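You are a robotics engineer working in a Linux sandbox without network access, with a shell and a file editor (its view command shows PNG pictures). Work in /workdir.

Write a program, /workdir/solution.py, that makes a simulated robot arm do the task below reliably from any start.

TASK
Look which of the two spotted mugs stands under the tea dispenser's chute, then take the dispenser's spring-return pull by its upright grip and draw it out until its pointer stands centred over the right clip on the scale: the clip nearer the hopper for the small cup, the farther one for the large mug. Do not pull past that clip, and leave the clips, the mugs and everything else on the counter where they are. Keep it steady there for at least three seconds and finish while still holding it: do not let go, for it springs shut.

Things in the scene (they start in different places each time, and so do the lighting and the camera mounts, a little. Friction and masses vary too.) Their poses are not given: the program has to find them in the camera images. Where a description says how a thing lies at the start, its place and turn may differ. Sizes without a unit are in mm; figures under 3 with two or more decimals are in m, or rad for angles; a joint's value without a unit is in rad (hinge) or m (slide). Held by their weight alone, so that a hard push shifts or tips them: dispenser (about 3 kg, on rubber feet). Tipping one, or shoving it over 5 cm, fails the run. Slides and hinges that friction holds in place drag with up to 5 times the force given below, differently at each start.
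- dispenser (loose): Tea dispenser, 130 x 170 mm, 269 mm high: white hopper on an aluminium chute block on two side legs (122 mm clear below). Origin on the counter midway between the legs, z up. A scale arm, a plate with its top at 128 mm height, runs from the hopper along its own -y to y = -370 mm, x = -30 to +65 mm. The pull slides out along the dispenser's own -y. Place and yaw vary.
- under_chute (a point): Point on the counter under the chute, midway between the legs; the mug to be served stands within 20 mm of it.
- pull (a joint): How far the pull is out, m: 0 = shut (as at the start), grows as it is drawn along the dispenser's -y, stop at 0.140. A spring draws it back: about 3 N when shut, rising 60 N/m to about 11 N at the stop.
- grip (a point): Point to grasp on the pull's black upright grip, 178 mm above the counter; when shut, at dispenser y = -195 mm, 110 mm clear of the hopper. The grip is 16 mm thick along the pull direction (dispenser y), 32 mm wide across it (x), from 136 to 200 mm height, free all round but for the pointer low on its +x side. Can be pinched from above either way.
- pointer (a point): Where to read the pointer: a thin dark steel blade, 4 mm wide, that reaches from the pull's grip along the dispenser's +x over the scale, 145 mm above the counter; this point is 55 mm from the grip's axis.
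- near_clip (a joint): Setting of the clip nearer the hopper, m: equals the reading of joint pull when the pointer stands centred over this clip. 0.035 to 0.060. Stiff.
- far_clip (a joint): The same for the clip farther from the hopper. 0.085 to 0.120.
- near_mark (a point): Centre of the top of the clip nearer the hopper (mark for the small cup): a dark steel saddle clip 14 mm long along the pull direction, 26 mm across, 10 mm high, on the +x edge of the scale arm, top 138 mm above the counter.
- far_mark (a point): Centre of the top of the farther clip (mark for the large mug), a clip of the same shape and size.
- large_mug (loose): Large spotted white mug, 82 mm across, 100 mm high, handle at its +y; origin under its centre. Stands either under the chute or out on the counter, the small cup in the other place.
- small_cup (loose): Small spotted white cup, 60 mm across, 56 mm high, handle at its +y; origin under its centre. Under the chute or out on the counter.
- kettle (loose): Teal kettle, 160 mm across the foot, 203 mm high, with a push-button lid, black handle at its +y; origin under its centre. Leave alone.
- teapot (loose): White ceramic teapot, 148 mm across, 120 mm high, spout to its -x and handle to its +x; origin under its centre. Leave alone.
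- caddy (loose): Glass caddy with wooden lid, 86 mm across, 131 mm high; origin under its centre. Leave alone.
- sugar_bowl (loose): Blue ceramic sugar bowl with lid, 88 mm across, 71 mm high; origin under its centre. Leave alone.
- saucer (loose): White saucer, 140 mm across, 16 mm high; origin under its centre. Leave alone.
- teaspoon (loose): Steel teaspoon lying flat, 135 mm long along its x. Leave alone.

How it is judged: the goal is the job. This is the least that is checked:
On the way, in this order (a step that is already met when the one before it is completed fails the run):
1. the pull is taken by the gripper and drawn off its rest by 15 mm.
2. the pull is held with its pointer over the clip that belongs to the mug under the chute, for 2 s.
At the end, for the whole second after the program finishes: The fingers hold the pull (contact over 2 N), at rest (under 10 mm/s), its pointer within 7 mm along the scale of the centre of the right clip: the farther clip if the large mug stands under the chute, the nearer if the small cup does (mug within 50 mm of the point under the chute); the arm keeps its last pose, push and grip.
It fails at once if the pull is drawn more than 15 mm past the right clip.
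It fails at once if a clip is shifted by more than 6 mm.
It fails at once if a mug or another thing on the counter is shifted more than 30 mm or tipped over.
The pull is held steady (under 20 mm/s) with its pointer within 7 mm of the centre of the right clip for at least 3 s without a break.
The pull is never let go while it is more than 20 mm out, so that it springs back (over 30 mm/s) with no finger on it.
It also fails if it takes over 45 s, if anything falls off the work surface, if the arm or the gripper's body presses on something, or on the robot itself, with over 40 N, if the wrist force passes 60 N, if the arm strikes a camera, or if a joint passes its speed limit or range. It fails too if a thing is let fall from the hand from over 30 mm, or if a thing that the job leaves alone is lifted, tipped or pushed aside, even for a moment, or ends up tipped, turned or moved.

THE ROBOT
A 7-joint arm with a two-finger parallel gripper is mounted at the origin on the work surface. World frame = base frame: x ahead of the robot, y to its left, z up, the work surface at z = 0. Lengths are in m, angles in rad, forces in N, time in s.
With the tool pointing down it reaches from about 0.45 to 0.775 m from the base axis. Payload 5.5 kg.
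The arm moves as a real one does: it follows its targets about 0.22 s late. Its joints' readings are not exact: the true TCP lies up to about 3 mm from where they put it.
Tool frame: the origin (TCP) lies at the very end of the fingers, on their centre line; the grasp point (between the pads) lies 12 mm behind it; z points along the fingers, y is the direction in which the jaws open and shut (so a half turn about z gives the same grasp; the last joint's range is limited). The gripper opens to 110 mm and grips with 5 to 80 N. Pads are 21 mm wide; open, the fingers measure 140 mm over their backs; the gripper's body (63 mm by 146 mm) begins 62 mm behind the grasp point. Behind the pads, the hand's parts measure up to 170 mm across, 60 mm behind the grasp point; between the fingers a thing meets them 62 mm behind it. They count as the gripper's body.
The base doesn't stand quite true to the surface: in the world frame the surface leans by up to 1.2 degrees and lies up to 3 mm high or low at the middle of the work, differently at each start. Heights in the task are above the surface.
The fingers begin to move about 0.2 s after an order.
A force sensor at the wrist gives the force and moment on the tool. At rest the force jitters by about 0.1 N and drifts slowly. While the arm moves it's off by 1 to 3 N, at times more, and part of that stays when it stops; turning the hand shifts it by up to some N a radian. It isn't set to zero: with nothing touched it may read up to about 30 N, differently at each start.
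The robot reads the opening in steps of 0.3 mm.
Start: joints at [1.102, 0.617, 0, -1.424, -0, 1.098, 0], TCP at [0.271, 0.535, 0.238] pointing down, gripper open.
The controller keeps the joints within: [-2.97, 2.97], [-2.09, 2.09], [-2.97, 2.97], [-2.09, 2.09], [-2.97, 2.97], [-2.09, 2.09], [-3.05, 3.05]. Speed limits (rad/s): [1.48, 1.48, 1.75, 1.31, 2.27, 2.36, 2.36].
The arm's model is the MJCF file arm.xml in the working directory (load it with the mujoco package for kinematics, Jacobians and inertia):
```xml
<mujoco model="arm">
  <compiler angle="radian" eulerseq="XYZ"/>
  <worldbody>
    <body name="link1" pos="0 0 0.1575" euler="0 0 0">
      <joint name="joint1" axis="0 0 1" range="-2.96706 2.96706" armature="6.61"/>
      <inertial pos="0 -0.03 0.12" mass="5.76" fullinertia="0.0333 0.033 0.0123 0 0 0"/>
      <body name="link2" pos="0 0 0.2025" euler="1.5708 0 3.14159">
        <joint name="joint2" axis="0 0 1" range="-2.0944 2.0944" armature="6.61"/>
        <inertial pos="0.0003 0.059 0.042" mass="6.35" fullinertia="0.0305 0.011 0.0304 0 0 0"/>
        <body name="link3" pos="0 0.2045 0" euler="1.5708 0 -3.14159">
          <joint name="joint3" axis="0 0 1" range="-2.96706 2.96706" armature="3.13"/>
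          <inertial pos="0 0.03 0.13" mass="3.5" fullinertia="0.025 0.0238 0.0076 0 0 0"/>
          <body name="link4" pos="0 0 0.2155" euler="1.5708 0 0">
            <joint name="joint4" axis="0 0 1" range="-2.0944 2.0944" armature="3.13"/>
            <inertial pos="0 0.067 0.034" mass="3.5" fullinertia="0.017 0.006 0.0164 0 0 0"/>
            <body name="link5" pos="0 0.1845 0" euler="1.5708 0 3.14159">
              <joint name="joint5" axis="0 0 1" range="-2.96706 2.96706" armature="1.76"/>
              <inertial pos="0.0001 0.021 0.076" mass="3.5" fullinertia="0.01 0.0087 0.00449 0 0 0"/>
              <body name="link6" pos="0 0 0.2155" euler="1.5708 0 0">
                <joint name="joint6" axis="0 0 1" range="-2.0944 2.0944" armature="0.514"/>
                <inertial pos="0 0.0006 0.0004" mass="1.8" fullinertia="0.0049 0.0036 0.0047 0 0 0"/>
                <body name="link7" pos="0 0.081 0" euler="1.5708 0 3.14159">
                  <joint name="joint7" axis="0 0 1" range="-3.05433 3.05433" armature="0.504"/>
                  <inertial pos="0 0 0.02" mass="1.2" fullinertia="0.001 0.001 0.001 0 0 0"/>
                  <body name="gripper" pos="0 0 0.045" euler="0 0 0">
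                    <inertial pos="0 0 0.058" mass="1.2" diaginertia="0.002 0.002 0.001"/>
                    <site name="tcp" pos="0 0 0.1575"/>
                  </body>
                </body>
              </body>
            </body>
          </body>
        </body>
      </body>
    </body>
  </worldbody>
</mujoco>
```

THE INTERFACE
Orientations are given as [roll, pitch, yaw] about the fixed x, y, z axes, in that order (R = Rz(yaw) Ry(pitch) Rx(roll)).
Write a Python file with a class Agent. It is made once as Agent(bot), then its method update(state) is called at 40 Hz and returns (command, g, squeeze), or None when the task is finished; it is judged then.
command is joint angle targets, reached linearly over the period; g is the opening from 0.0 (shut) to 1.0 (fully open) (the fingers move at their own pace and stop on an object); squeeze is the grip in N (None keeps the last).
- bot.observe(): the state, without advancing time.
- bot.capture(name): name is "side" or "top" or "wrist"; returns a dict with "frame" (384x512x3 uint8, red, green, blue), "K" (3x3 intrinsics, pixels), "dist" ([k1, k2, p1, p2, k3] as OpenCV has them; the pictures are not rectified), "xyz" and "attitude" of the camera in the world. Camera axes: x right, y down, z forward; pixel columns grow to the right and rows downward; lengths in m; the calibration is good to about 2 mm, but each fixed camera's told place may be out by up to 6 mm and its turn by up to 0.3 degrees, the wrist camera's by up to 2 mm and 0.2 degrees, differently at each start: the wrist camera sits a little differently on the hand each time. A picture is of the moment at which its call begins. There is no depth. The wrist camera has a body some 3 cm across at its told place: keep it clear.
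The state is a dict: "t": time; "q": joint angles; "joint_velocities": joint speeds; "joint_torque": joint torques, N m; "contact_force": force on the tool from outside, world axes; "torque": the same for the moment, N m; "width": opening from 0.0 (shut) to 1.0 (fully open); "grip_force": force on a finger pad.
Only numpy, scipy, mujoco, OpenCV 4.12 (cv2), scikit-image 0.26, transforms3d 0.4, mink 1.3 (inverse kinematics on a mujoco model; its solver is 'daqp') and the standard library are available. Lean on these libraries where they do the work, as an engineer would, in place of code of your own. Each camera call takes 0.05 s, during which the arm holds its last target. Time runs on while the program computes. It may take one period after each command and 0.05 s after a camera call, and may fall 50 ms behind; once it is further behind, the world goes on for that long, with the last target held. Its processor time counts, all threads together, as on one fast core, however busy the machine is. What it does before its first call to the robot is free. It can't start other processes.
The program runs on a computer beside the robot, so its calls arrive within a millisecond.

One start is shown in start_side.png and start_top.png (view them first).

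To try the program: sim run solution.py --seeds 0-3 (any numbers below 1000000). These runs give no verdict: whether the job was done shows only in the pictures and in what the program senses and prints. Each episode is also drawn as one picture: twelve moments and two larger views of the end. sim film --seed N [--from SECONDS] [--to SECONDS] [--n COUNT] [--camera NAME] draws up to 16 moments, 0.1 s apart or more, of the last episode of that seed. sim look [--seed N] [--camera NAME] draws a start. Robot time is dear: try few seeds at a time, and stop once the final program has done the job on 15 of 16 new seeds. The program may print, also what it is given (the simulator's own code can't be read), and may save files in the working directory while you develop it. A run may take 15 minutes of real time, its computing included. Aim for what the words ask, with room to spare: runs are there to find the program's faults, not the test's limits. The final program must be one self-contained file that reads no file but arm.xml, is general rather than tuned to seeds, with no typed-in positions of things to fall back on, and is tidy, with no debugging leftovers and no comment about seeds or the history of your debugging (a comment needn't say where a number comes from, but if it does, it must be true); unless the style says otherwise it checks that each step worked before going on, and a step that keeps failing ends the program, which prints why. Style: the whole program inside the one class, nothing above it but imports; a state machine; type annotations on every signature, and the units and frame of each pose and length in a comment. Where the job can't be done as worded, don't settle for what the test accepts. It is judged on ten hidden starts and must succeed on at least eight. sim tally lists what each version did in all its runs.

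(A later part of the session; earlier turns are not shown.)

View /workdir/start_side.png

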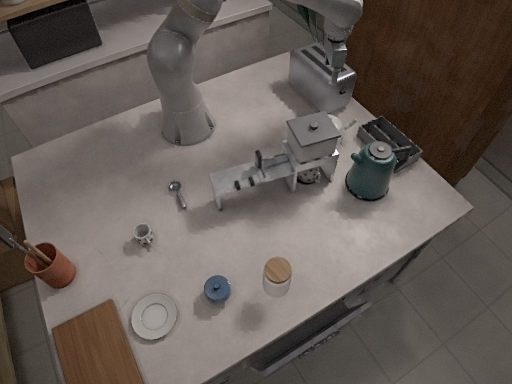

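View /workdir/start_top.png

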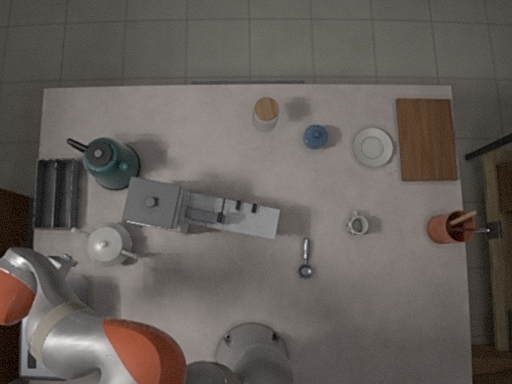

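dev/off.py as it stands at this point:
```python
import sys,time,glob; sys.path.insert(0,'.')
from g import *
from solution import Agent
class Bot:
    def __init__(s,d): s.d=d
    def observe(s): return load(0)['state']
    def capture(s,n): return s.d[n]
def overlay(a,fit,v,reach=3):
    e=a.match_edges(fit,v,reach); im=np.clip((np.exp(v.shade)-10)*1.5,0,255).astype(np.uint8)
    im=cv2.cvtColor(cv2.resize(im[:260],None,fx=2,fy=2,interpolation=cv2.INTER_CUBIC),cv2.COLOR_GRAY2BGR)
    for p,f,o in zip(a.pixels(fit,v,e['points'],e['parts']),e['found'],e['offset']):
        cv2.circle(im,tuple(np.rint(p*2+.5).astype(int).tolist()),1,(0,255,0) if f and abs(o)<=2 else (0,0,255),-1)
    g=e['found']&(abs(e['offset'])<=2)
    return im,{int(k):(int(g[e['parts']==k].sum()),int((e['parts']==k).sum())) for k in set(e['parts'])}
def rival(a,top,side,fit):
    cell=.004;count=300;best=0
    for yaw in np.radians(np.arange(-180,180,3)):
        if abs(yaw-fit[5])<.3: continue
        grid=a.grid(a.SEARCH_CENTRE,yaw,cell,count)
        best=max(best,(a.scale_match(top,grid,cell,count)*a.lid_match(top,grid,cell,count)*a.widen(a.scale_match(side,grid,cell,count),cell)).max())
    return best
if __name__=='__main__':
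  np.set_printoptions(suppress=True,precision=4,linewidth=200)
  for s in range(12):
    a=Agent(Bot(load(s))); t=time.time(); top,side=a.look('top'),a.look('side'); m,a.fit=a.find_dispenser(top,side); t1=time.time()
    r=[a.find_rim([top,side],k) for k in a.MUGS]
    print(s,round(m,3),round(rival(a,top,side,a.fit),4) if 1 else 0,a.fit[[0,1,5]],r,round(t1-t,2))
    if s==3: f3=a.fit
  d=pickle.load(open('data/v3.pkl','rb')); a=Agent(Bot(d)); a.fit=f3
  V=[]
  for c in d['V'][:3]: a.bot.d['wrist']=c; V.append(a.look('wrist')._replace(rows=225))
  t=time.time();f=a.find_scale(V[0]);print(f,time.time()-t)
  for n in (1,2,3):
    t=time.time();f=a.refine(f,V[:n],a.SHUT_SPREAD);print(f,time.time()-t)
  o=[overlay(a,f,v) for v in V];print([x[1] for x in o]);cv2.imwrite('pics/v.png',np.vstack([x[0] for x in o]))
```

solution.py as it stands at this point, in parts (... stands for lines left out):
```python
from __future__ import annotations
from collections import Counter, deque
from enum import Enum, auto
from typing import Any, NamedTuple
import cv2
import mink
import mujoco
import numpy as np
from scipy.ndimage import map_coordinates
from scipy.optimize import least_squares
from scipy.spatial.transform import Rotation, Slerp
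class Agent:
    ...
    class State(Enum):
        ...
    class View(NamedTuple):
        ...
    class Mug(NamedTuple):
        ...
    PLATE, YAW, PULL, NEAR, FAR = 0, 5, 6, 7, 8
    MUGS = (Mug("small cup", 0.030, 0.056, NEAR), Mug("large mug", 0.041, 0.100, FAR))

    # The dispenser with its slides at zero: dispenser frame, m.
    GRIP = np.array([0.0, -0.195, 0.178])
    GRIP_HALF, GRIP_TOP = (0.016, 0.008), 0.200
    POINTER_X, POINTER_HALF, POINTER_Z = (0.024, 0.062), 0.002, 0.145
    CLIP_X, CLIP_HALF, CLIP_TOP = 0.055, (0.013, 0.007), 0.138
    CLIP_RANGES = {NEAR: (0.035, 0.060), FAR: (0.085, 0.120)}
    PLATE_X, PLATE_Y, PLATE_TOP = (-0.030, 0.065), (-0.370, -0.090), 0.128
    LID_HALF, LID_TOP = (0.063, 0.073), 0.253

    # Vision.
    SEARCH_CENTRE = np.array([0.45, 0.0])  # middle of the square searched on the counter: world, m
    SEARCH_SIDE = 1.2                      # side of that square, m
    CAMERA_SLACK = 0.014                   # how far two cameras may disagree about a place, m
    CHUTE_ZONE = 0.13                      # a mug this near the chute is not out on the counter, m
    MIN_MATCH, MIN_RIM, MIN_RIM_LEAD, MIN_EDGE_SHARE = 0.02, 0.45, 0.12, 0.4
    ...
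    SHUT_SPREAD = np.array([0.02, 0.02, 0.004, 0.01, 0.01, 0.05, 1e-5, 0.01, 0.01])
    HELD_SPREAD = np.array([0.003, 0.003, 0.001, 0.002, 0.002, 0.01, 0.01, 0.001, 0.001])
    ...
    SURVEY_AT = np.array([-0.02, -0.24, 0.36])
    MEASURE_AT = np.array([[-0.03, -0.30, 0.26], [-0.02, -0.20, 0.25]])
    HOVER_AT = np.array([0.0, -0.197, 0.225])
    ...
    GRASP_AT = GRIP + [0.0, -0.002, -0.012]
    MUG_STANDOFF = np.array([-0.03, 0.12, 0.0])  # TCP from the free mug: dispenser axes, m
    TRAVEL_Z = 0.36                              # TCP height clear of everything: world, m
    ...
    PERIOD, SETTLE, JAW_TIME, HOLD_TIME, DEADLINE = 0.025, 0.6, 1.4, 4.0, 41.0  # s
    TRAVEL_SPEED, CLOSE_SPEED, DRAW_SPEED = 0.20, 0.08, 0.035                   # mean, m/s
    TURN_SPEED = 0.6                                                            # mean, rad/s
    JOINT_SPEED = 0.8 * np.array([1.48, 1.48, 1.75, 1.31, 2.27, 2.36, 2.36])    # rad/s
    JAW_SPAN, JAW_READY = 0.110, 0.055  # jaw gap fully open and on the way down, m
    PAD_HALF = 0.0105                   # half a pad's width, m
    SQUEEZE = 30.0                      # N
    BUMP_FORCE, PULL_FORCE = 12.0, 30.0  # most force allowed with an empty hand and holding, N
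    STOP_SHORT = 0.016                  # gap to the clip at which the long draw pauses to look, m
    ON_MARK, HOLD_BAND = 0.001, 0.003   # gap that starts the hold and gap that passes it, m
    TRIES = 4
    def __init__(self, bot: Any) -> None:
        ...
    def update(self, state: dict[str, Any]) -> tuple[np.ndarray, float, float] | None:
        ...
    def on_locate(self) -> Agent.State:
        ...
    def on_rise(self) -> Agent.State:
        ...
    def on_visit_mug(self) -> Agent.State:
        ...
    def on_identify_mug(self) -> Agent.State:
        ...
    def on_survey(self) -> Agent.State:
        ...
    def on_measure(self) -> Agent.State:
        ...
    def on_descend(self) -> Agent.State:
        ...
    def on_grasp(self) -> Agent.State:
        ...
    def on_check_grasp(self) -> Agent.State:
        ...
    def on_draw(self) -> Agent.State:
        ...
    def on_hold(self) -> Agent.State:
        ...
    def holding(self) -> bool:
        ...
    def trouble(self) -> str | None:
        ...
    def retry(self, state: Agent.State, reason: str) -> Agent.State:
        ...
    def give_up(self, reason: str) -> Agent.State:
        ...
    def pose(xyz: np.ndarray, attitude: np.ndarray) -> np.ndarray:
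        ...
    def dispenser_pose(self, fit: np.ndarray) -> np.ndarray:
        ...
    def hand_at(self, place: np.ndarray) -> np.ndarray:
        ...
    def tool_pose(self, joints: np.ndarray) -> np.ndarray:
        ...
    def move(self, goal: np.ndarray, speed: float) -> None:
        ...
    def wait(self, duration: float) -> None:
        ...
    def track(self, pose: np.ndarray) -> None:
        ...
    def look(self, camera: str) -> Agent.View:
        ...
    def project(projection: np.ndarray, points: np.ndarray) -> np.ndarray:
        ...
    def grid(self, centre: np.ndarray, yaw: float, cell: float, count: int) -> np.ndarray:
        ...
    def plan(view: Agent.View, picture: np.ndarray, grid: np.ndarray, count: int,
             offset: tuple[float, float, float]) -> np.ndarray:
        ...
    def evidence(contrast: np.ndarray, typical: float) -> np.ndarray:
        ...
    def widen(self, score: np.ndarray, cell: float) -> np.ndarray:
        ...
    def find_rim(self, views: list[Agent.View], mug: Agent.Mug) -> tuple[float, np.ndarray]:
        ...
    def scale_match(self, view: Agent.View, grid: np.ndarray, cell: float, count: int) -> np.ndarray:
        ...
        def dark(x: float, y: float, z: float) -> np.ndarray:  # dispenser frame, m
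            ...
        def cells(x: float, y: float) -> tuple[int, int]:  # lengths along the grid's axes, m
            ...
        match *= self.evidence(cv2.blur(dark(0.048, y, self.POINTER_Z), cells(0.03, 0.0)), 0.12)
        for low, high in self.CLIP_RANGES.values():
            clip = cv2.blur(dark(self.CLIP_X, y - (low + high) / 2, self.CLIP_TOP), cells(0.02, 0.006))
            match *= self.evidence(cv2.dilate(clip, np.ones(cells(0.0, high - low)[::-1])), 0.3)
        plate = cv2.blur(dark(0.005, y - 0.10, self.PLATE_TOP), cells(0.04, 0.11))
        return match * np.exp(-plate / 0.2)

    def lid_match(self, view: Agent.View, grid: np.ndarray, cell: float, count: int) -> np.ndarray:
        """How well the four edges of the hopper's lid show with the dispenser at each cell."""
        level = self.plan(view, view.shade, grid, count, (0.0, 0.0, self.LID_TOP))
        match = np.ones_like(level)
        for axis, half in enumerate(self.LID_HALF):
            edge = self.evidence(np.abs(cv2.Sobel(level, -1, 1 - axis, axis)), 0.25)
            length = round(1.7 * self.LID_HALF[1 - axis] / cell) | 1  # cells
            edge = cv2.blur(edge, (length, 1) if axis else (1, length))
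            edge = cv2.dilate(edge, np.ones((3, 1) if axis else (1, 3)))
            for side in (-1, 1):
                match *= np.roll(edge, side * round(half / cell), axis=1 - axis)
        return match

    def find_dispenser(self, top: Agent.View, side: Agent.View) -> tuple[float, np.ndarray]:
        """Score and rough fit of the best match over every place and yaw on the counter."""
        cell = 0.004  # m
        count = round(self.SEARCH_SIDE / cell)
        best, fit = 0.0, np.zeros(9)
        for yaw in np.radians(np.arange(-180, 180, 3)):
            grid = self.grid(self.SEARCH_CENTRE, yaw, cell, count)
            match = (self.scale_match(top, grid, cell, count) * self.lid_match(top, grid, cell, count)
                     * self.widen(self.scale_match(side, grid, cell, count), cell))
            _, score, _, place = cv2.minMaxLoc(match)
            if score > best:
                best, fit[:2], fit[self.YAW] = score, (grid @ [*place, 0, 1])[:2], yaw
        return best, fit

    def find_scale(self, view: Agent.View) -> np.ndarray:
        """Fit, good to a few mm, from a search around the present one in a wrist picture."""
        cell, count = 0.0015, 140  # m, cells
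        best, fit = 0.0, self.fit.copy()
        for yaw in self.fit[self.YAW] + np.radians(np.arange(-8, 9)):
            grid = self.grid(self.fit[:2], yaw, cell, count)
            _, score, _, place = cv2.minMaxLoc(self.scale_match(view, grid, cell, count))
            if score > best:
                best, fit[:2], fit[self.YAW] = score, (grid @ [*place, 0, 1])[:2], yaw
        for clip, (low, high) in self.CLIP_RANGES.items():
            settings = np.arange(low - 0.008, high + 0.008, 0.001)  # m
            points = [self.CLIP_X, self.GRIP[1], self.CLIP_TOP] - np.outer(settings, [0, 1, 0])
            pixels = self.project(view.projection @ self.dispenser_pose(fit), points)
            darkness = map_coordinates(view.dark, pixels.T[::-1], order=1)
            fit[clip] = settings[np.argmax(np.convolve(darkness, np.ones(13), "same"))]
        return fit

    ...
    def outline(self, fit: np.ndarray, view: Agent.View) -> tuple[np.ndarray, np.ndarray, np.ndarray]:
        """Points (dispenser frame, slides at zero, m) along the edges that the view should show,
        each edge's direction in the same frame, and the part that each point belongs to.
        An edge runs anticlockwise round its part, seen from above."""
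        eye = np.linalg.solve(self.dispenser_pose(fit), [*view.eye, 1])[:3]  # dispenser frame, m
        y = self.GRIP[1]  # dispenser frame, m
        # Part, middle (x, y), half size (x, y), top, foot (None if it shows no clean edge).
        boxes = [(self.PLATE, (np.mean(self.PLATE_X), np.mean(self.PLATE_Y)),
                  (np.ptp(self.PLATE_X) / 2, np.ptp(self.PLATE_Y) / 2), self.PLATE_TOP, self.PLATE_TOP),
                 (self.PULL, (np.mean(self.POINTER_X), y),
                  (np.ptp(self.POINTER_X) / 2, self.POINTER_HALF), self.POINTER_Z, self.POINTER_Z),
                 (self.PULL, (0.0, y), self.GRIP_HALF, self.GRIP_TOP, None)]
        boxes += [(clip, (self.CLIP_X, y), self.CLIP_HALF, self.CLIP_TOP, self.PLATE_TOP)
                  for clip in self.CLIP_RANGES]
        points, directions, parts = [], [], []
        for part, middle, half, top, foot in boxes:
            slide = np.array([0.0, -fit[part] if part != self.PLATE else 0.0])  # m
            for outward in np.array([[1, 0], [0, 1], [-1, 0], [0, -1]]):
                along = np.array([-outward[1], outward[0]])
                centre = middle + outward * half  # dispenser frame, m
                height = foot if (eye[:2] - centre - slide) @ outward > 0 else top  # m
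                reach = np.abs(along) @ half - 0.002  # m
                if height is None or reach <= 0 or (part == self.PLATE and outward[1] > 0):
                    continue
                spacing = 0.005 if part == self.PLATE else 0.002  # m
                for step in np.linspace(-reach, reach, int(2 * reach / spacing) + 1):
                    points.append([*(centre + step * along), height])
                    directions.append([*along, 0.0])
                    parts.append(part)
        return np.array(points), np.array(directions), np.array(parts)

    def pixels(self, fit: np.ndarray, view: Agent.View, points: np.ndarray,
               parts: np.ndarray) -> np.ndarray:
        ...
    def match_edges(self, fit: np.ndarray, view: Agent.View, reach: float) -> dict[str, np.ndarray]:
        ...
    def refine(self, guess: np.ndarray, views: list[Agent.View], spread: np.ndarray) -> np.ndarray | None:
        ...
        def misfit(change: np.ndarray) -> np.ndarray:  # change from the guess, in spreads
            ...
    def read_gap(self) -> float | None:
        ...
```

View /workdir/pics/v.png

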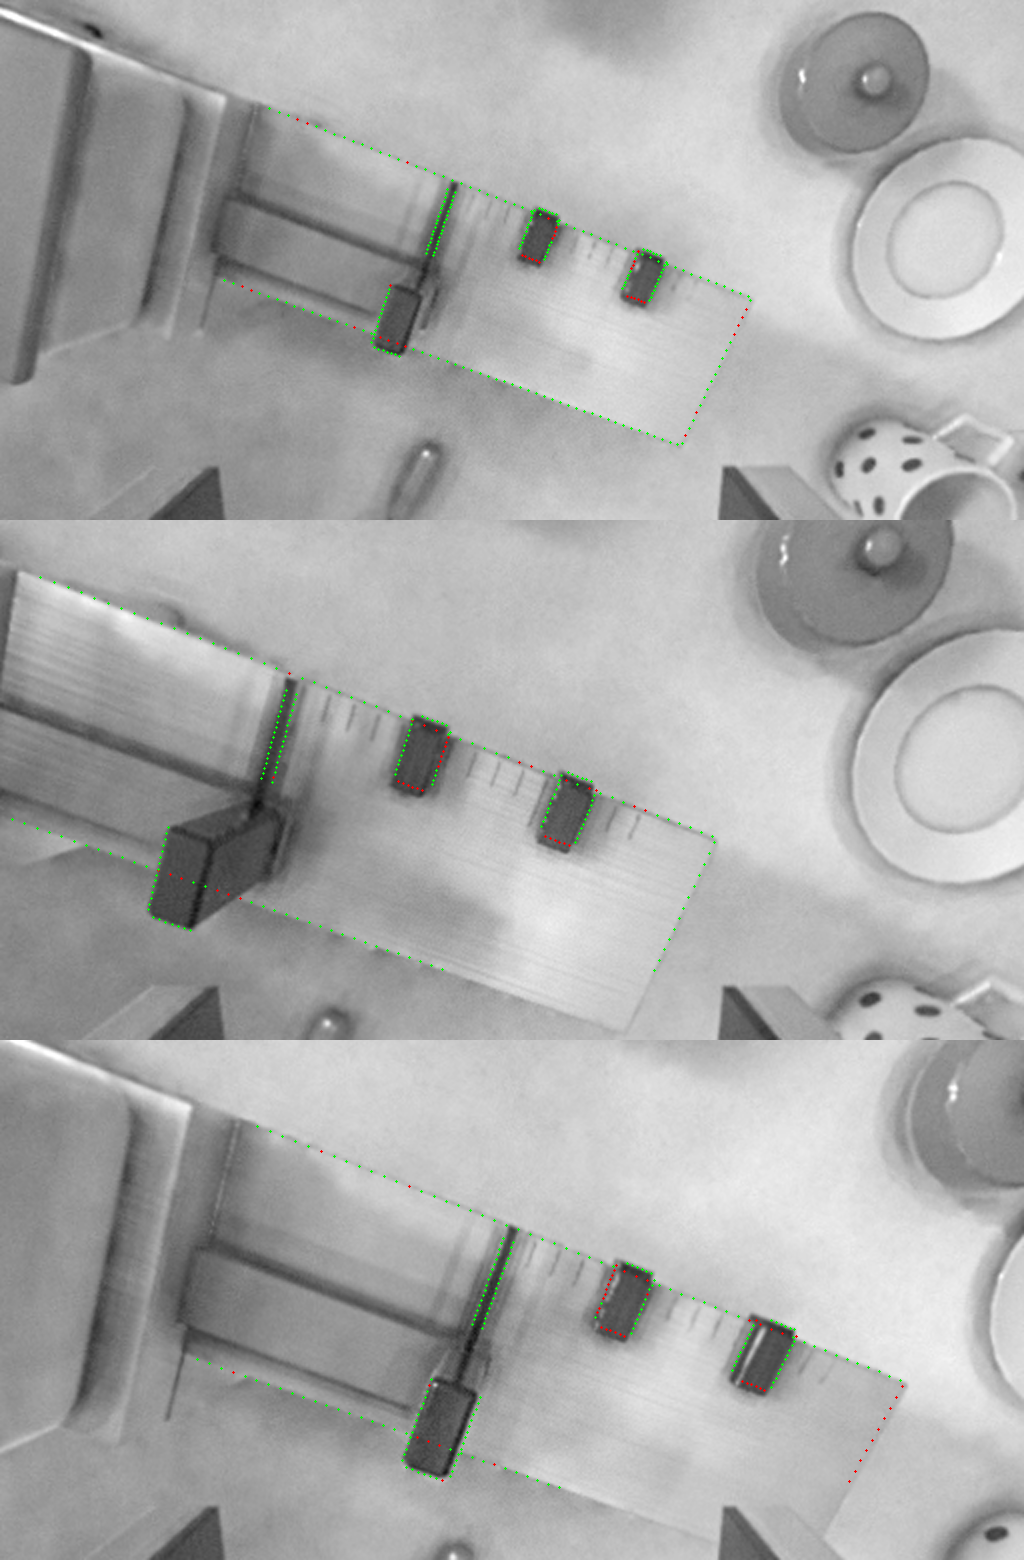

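```bash
cd /workdir; cat > dev/edit1.py <<'E'
s=open('solution.py').read()
a=s.index('    def lid_match'); b=s.index('    def find_dispenser')
s=s[:a]+'''    def edge_match(self, view: Agent.View, grid: np.ndarray, cell: float, count: int,
                   middle: tuple[float, float, float], across: int, length: float) -> np.ndarray:
        """How well a straight edge shows with the dispenser at each cell. It is `length` m long
        about `middle` (dispenser frame, m) and lies across the x (0) or y (1) axis."""
        def average(picture: np.ndarray, span: float) -> np.ndarray:  # along the edge, m
            size = round(span / cell) | 1  # cells
            return cv2.blur(picture, (size, 1) if across else (1, size))

        step = cv2.Sobel(self.plan(view, view.shade, grid, count, middle), -1, 1 - across, across)
        match = average(self.evidence(np.abs(average(step, 0.02)), 0.2), length)
        return cv2.dilate(match, np.ones((3, 1) if across else (1, 3)))

'''+s[b:]
s=s.replace('''            match = (self.scale_match(top, grid, cell, count) * self.lid_match(top, grid, cell, count)
                     * self.widen(self.scale_match(side, grid, cell, count), cell))
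''','''            match = self.scale_match(top, grid, cell, count)
            match *= self.widen(self.scale_match(side, grid, cell, count), cell)
            for sign in (-1, 1):
                match *= self.edge_match(top, grid, cell, count, (sign * x, 0, self.LID_TOP), 0, 1.7 * y)
                match *= self.edge_match(top, grid, cell, count, (0, sign * y, self.LID_TOP), 1, 1.7 * x)
''').replace('''        best, fit = 0.0, np.zeros(9)
''','''        x, y = self.LID_HALF  # m
        best, fit = 0.0, np.zeros(9)
''')
s=s.replace('''            _, score, _, place = cv2.minMaxLoc(self.scale_match(view, grid, cell, count))
''','''            match = self.scale_match(view, grid, cell, count)
            for x in self.PLATE_X:
                middle = (x, np.mean(self.PLATE_Y), self.PLATE_TOP)  # dispenser frame, m
                match *= self.edge_match(view, grid, cell, count, middle, 0, 0.9 * np.ptp(self.PLATE_Y))
            _, score, _, place = cv2.minMaxLoc(match)
''').replace("0.0015, 140","0.0015, 240")
s=s.replace("0.055, (0.013, 0.007)","0.053, (0.013, 0.007)")
a=s.index('        # Part, middle'); b=s.index('        return np.array(points), np.array(directions)')
s=s[:a]+'''        sides, ends = [(0, 1), (0, -1)], [(1, 0), (-1, 0)]  # outward normals of a box's faces
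        # Part, middle (x, y), half size (x, y), top, foot (None: it shows no clean edge), faces.
        boxes = [(self.PLATE, (np.mean(self.PLATE_X), np.mean(self.PLATE_Y)),
                  (np.ptp(self.PLATE_X) / 2, np.ptp(self.PLATE_Y) / 2),
                  self.PLATE_TOP, self.PLATE_TOP, ends + sides[1:]),
                 (self.PULL, (np.mean(self.POINTER_X), y),
                  (np.ptp(self.POINTER_X) / 2, self.POINTER_HALF),
                  self.POINTER_Z, self.POINTER_Z, sides),
                 (self.PULL, (0.0, y), self.GRIP_HALF, self.GRIP_TOP, None, ends + sides)]
        boxes += [(clip, (self.CLIP_X, y), self.CLIP_HALF, self.CLIP_TOP, self.PLATE_TOP, sides)
                  for clip in self.CLIP_RANGES]
        points, directions, parts = [], [], []
        for part, middle, half, top, foot, faces in boxes:
            slide = np.array([0.0, -fit[part] if part != self.PLATE else 0.0])  # m
            spacing = 0.005 if part == self.PLATE else 0.0015                   # m
            for outward in np.array(faces):
                along = np.array([-outward[1], outward[0]])
                centre = middle + outward * half  # dispenser frame, m
                # A face that the camera sees is bounded by its foot, a hidden one by its top.
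                height = foot if (eye[:2] - centre - slide) @ outward > 0 else top  # m
                if height is None:
                    continue
                reach = np.abs(along) @ half - 0.002  # m
                for step in np.linspace(-reach, reach, int(2 * reach / spacing) + 1):
                    points.append([*(centre + step * along), height])
                    directions.append([*along, 0.0])
                    parts.append(part)
'''+s[b:]
open('solution.py','w').write(s)
s=open('dev/off.py').read()
s=s.replace("a.lid_match(top,grid,cell,count)","np.prod([a.edge_match(top,grid,cell,count,(k*.063,0,.253),0,.124)*a.edge_match(top,grid,cell,count,(0,k*.073,.253),1,.107) for k in (-1,1)],0)")
s=s.replace("    if s==3:","""    g=a.grid(a.fit[:2],a.fit[5],.004,100);print('     ',a.scale_match(top,g,.004,100)[50,50],a.widen(a.scale_match(side,g,.004,100),.004)[50,50],a.scale_match(side,g,.004,100).max())
    if s==3:""")
open('dev/off.py','w').write(s)
E
python dev/edit1.py; python dev/off.py
cat > dev/rec.py <<'E'
import sys,pickle,numpy as np
sys.path.insert(0,'/workdir')
import solution
np.set_printoptions(suppress=True,precision=4,linewidth=200)
class Tap:
    def __init__(s,bot): s.bot=bot; s.log=[]; s.a=None
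    def observe(s): return s.bot.observe()
    def capture(s,n):
        c=s.bot.capture(n); a=s.a
        s.log.append(dict(name=n,shot=c,state=a.state.name,sensed=a.sensed,fit=a.fit.copy(),served=a.served.clip)); return c
class Agent(solution.Agent):
    def __init__(s,bot):
        t=Tap(bot); super().__init__(t); t.a=s; s.tr=[]
    def update(s,st):
        was=s.state; n=len(s.bot.log); r=super().update(st)
        F=s.dispenser_pose(s.fit)[:3,:3].T@(st['contact_force']-s.force_zero)
        s.tr.append([st['t'],s.state.value,*F,st['width'],st['grip_force'],*s.tool_pose(st['q'])[:3,3]])
        if was!=s.state or n!=len(s.bot.log): print(f"  {st['t']:.1f} {was.name}",s.fit,F.round(1),round(st['width']*110,1),round(st['grip_force'],1))
        if r is None:
            key='%d'%(abs(s.bot.log[0]['shot']['xyz'][0])*1e6)
            pickle.dump(dict(log=s.bot.log,tr=np.array(s.tr),fit=s.fit),open(f'data/r{key}.pkl','wb')); print('key',key)
        return r
E
sim run dev/rec.py --seeds 1-2
```

```text
0 0.587 0.01 [ 0.5113  0.1824 -0.2618] [(0.3950585424900055, array([ 0.432, -0.324])), (0.7329115271568298, array([ 0.442, -0.312]))] 1.23
      0.8084289 0.82845455 0.82845455
1 0.541 0.0263 [0.5225 0.2362 0.2094] [(0.5019580721855164, array([ 0.466, -0.416])), (0.6414933800697327, array([ 0.47 , -0.416]))] 1.14
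      0.6987349 0.79316866 0.79316866
2 0.528 0.0164 [ 0.5375  0.1613 -0.2094] [(0.4411935806274414, array([ 0.462, -0.37 ])), (0.7749764323234558, array([ 0.472, -0.362]))] 1.2
      0.7202117 0.7706254 0.7706254
3 0.485 0.0094 [0.5505 0.1455 0.0524] [(0.43667617440223694, array([ 0.556, -0.428])), (0.8031448721885681, array([ 0.556, -0.424]))] 1.19
      0.74435157 0.727323 0.727323
4 0.597 0.0139 [ 0.5598  0.1893 -0.2094] [(0.379718542098999, array([0.524, 0.576])), (0.6708384156227112, array([ 0.51 , -0.366]))] 1.17
      0.776796 0.7199699 0.7199699
5 0.608 0.0379 [0.522 0.216 0.   ] [(0.4604851305484772, array([ 0.512, -0.386])), (0.7277005314826965, array([ 0.518, -0.38 ]))] 1.19
      0.8086426 0.8336184 0.8336184
6 0.698 0.0199 [ 0.5088  0.2052 -0.0524] [(0.685586154460907, array([ 0.44 , -0.388])), (0.38164249062538147, array([0.664, 0.47 ]))] 1.24
      0.7377615 0.9031621 0.9031621
7 0.489 0.0186 [ 0.6034  0.2268 -0.1571] [(0.45360735058784485, array([ 0.57, -0.39])), (0.7709829211235046, array([ 0.572, -0.37 ]))] 1.18
      0.7461382 0.70301193 0.70301193
8 0.489 0.0096 [0.525  0.2427 0.1571] [(0.7782180309295654, array([ 0.426, -0.402])), (0.3292122781276703, array([0.464, 0.574]))] 1.18
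      0.88562363 0.689773 0.689773
9 0.446 0.0272 [0.6106 0.1939 0.1047] [(0.7742464542388916, array([ 0.442, -0.4  ])), (0.3828986883163452, array([0.54 , 0.548]))] 1.26
      0.70408344 0.6830937 0.6830937
10 0.177 0.0097 [ 0.5823  0.1451 -0.1571] [(0.389075368642807, array([ 0.47 , -0.348])), (0.7356786727905273, array([ 0.48, -0.34]))] 1.13
      0.5343724 0.47567964 0.47567964
11 0.13 0.0383 [ 0.4871  0.2129 -0.2094] [(0.8609817028045654, array([ 0.472, -0.314])), (0.41083991527557373, array([0.582, 0.51 ]))] 1.18
      0.6358548 0.38395128 0.38660425
[0.5505 0.1455 0.     0.     0.     0.0524 0.     0.048  0.109 ] 0.06061244010925293
[ 0.5493  0.1497 -0.002   0.0115 -0.0047  0.0486  0.      0.051   0.1123] 0.03577089309692383
[ 0.5496  0.151   0.0009  0.0185 -0.006   0.0482 -0.      0.0507  0.1123] 0.049302101135253906
[ 0.5499  0.15   -0.0018  0.0102 -0.0071  0.0477 -0.      0.0508  0.1123] 0.06843256950378418
[{0: (114, 131), 8: (25, 30), 6: (73, 74), 7: (25, 30)}, {0: (88, 107), 8: (29, 30), 6: (74, 74), 7: (19, 30)}, {0: (76, 99), 8: (30, 30), 6: (88, 93), 7: (17, 30)}]
seed 1: ran (22.99 s, 1.67 s of it while the program computed)
  peaks (forces smoothed over 0.04 s; joint_speed as a share of its limit): {'wrist_N': 10.97, 'joint_speed': 0.69}
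  printed:
    dispenser near [0.519 0.235] m, yaw 0.21 rad (match 0.54)
      0.0 LOCATE [0.5186 0.2354 0.     0.     0.     0.2094 0.     0.     0.    ] [0. 0. 0.] 109.9 0.0
      1.6 RISE [0.5186 0.2354 0.     0.     0.     0.2094 0.     0.     0.    ] [-0.   0.1  0.1] 109.9 0.0
      2.2 VISIT_MUG [0.5186 0.2354 0.     0.     0.     0.2094 0.     0.     0.    ] [1.6 1.2 1.8] 109.9 0.0
    the large mug is out on the counter (rim 0.64 against 0.38): serving the small cup
      7.0 IDENTIFY_MUG [0.5186 0.2354 0.     0.     0.     0.2094 0.     0.     0.    ] [0.2 0.4 0.1] 109.9 0.0
      9.4 SURVEY [ 0.5162  0.2231 -0.004  -0.0027  0.0331  0.2301 -0.      0.0548  0.0959] [-0.1  0.1 -0. ] 109.9 0.0
      10.9 MEASURE [ 0.5165  0.2253  0.002   0.0111  0.0337  0.2283 -0.      0.0545  0.0954] [ 0.2  0.1 -0. ] 109.9 0.0
    clips at 54.7 and 95.7 mm
      12.1 MEASURE [ 0.5169  0.2244 -0.0004  0.0036  0.0292  0.2307 -0.      0.0547  0.0957] [-0.1 -0.1  0. ] 109.9 0.0
      12.3 DESCEND [ 0.5169  0.2244 -0.0004  0.0036  0.0292  0.2307 -0.      0.0547  0.0957] [0. 0. 0.] 109.9 0.0
      14.9 GRASP [ 0.5169  0.2244 -0.0004  0.0036  0.0292  0.2307 -0.      0.0547  0.0957] [0. 0. 0.] 54.9 0.0
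      16.3 CHECK_GRASP [ 0.5169  0.2244 -0.0004  0.0036  0.0292  0.2307 -0.      0.0547  0.0957] [-0.4  2.7  0.5] 15.8 30.0
      16.3 DRAW [ 0.5166  0.2229 -0.003   0.0046  0.0293  0.233   0.0383  0.0543  0.0963] [-0.4  2.8  0.5] 15.8 30.0
      18.1 DRAW [ 0.5165  0.223  -0.0017  0.0028  0.0289  0.2328  0.0534  0.0534  0.095 ] [-4.4  5.9  5.6] 15.8 30.0
    trying again: the pointer could not be read
      19.3 DRAW [ 0.5165  0.223  -0.0017  0.0028  0.0289  0.2328  0.0534  0.0534  0.095 ] [-5.7  6.   6.7] 15.8 30.0
    trying again: the pointer could not be read
      19.7 DRAW [ 0.5165  0.223  -0.0017  0.0028  0.0289  0.2328  0.0534  0.0534  0.095 ] [-5.8  6.   6.7] 15.8 30.0
    trying again: the pointer could not be read
      20.0 DRAW [ 0.5165  0.223  -0.0017  0.0028  0.0289  0.2328  0.0534  0.0534  0.095 ] [-5.8  6.   6.8] 15.8 30.0
    stopped in DRAW: the pointer could not be read
      20.4 DRAW [ 0.5165  0.223  -0.0017  0.0028  0.0289  0.2328  0.0534  0.0534  0.095 ] [-5.8  5.9  6.7] 15.8 30.0
    key 321480
seed 2: ran (23.47 s, 1.62 s of it while the program computed)
  peaks (forces smoothed over 0.04 s; joint_speed as a share of its limit): {'wrist_N': 18.74, 'joint_speed': 0.63}
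  printed:
    dispenser near [0.537 0.161] m, yaw -0.21 rad (match 0.51)
      0.0 LOCATE [ 0.5375  0.1613  0.      0.      0.     -0.2094  0.      0.      0.    ] [0. 0. 0.] 109.9 0.0
      1.6 RISE [ 0.5375  0.1613  0.      0.      0.     -0.2094  0.      0.      0.    ] [ 0.1 -0.1  0.1] 109.9 0.0
      2.2 VISIT_MUG [ 0.5375  0.1613  0.      0.      0.     -0.2094  0.      0.      0.    ] [-0.3  0.8  2.7] 109.9 0.0
    the large mug is out on the counter (rim 0.77 against 0.45): serving the small cup
      6.8 IDENTIFY_MUG [ 0.5375  0.1613  0.      0.      0.     -0.2094  0.      0.      0.    ] [ 0.1 -0.5 -0.2] 109.9 0.0
      8.3 SURVEY [ 0.5254  0.1625  0.0028  0.0291  0.0171 -0.2006 -0.      0.0517  0.0994] [-0.1 -0.2  0.1] 109.9 0.0
      9.8 MEASURE [ 0.527   0.1662  0.0103  0.0549  0.0154 -0.2035 -0.      0.0523  0.0993] [-0.3 -0.3  0.2] 109.9 0.0
    clips at 52.6 and 100.2 mm
      11.1 MEASURE [ 0.5262  0.1628  0.0027  0.0258  0.0108 -0.2008 -0.      0.0526  0.1002] [ 0.  -0.8 -0.1] 109.9 0.0
      11.1 DESCEND [ 0.5262  0.1628  0.0027  0.0258  0.0108 -0.2008 -0.      0.0526  0.1002] [0. 0. 0.] 109.9 0.0
      13.8 GRASP [ 0.5262  0.1628  0.0027  0.0258  0.0108 -0.2008 -0.      0.0526  0.1002] [0. 0. 0.] 54.9 0.0
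      15.2 CHECK_GRASP [ 0.5262  0.1628  0.0027  0.0258  0.0108 -0.2008 -0.      0.0526  0.1002] [-0.2  3.2  1. ] 15.8 29.9
      15.2 DRAW [ 0.5279  0.1625  0.0002  0.0268  0.0112 -0.2111  0.0354  0.0514  0.1015] [-0.2  3.2  1. ] 15.8 29.9
      16.8 DRAW [ 0.5274  0.1606  0.0006  0.0249  0.0113 -0.2104  0.0491  0.0491  0.0985] [-1.8  5.9 12.4] 15.8 29.9
      18.0 DRAW [ 0.5267  0.1581 -0.0041  0.0261  0.0118 -0.2104  0.0462  0.0453  0.0985] [-2.6  6.8 17.1] 15.8 29.9
    done: held for 4 s with the pull 45.1 mm out, -0.9 mm short of the clip's centre
      22.1 HOLD [ 0.5266  0.1572 -0.0054  0.0268  0.0123 -0.2113  0.0451  0.0442  0.0979] [-2.8  6.9 17.4] 15.8 29.9
    key 303824
seed 1 drawn, picture: /workdir/pics/film_16_1.png
seed 2 drawn, picture: /workdir/pics/film_16_2.png
2 run
```

```bash
cd /workdir; cat > dev/held.py <<'E'
from off import *
rows=[]
for key in sys.argv[1:]:
    r=pickle.load(open(f'data/r{key}.pkl','rb')); L=r['log']; a=Agent(Bot({})); row=[]
    for i,l in enumerate(L):
        if l['state'] in('MEASURE','DRAW','HOLD') and len(row)<6:
            a.bot.d['wrist']=l['shot']; a.sensed=l['sensed']; v=a.look('wrist')
            f=L[i+1]['fit'] if i+1<len(L) and l['state']=='MEASURE' else l['fit']
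            im,c=overlay(a,f,v); print(c); row.append(im[:,200:860])
    rows+=[np.hstack(row[:3]),np.hstack(row[3:6])]
cv2.imwrite('pics/v.png',np.vstack(rows))
E
python dev/held.py 321480 303824
```

View /workdir/pics/v.png

```text
{0: (110, 121), 8: (30, 30), 6: (63, 74), 7: (30, 30)}
{0: (122, 131), 8: (29, 30), 6: (74, 74), 7: (30, 30)}
{0: (39, 48), 8: (30, 30), 6: (46, 46), 7: (30, 30)}
{0: (55, 64), 8: (9, 30), 6: (46, 46), 7: (9, 30)}
{0: (51, 61), 8: (30, 30), 6: (7, 46), 7: (30, 30)}
{0: (51, 61), 8: (30, 30), 6: (7, 46), 7: (30, 30)}
{0: (97, 121), 8: (30, 30), 6: (74, 74), 7: (25, 30)}
{0: (98, 131), 8: (29, 30), 6: (69, 74), 7: (28, 30)}
{0: (29, 48), 8: (29, 30), 6: (0, 46), 7: (5, 30)}
{0: (45, 63), 8: (12, 30), 6: (44, 46), 7: (26, 30)}
{0: (54, 62), 8: (28, 30), 6: (32, 46), 7: (20, 30)}
{0: (53, 63), 8: (23, 30), 6: (31, 46), 7: (26, 30)}
```

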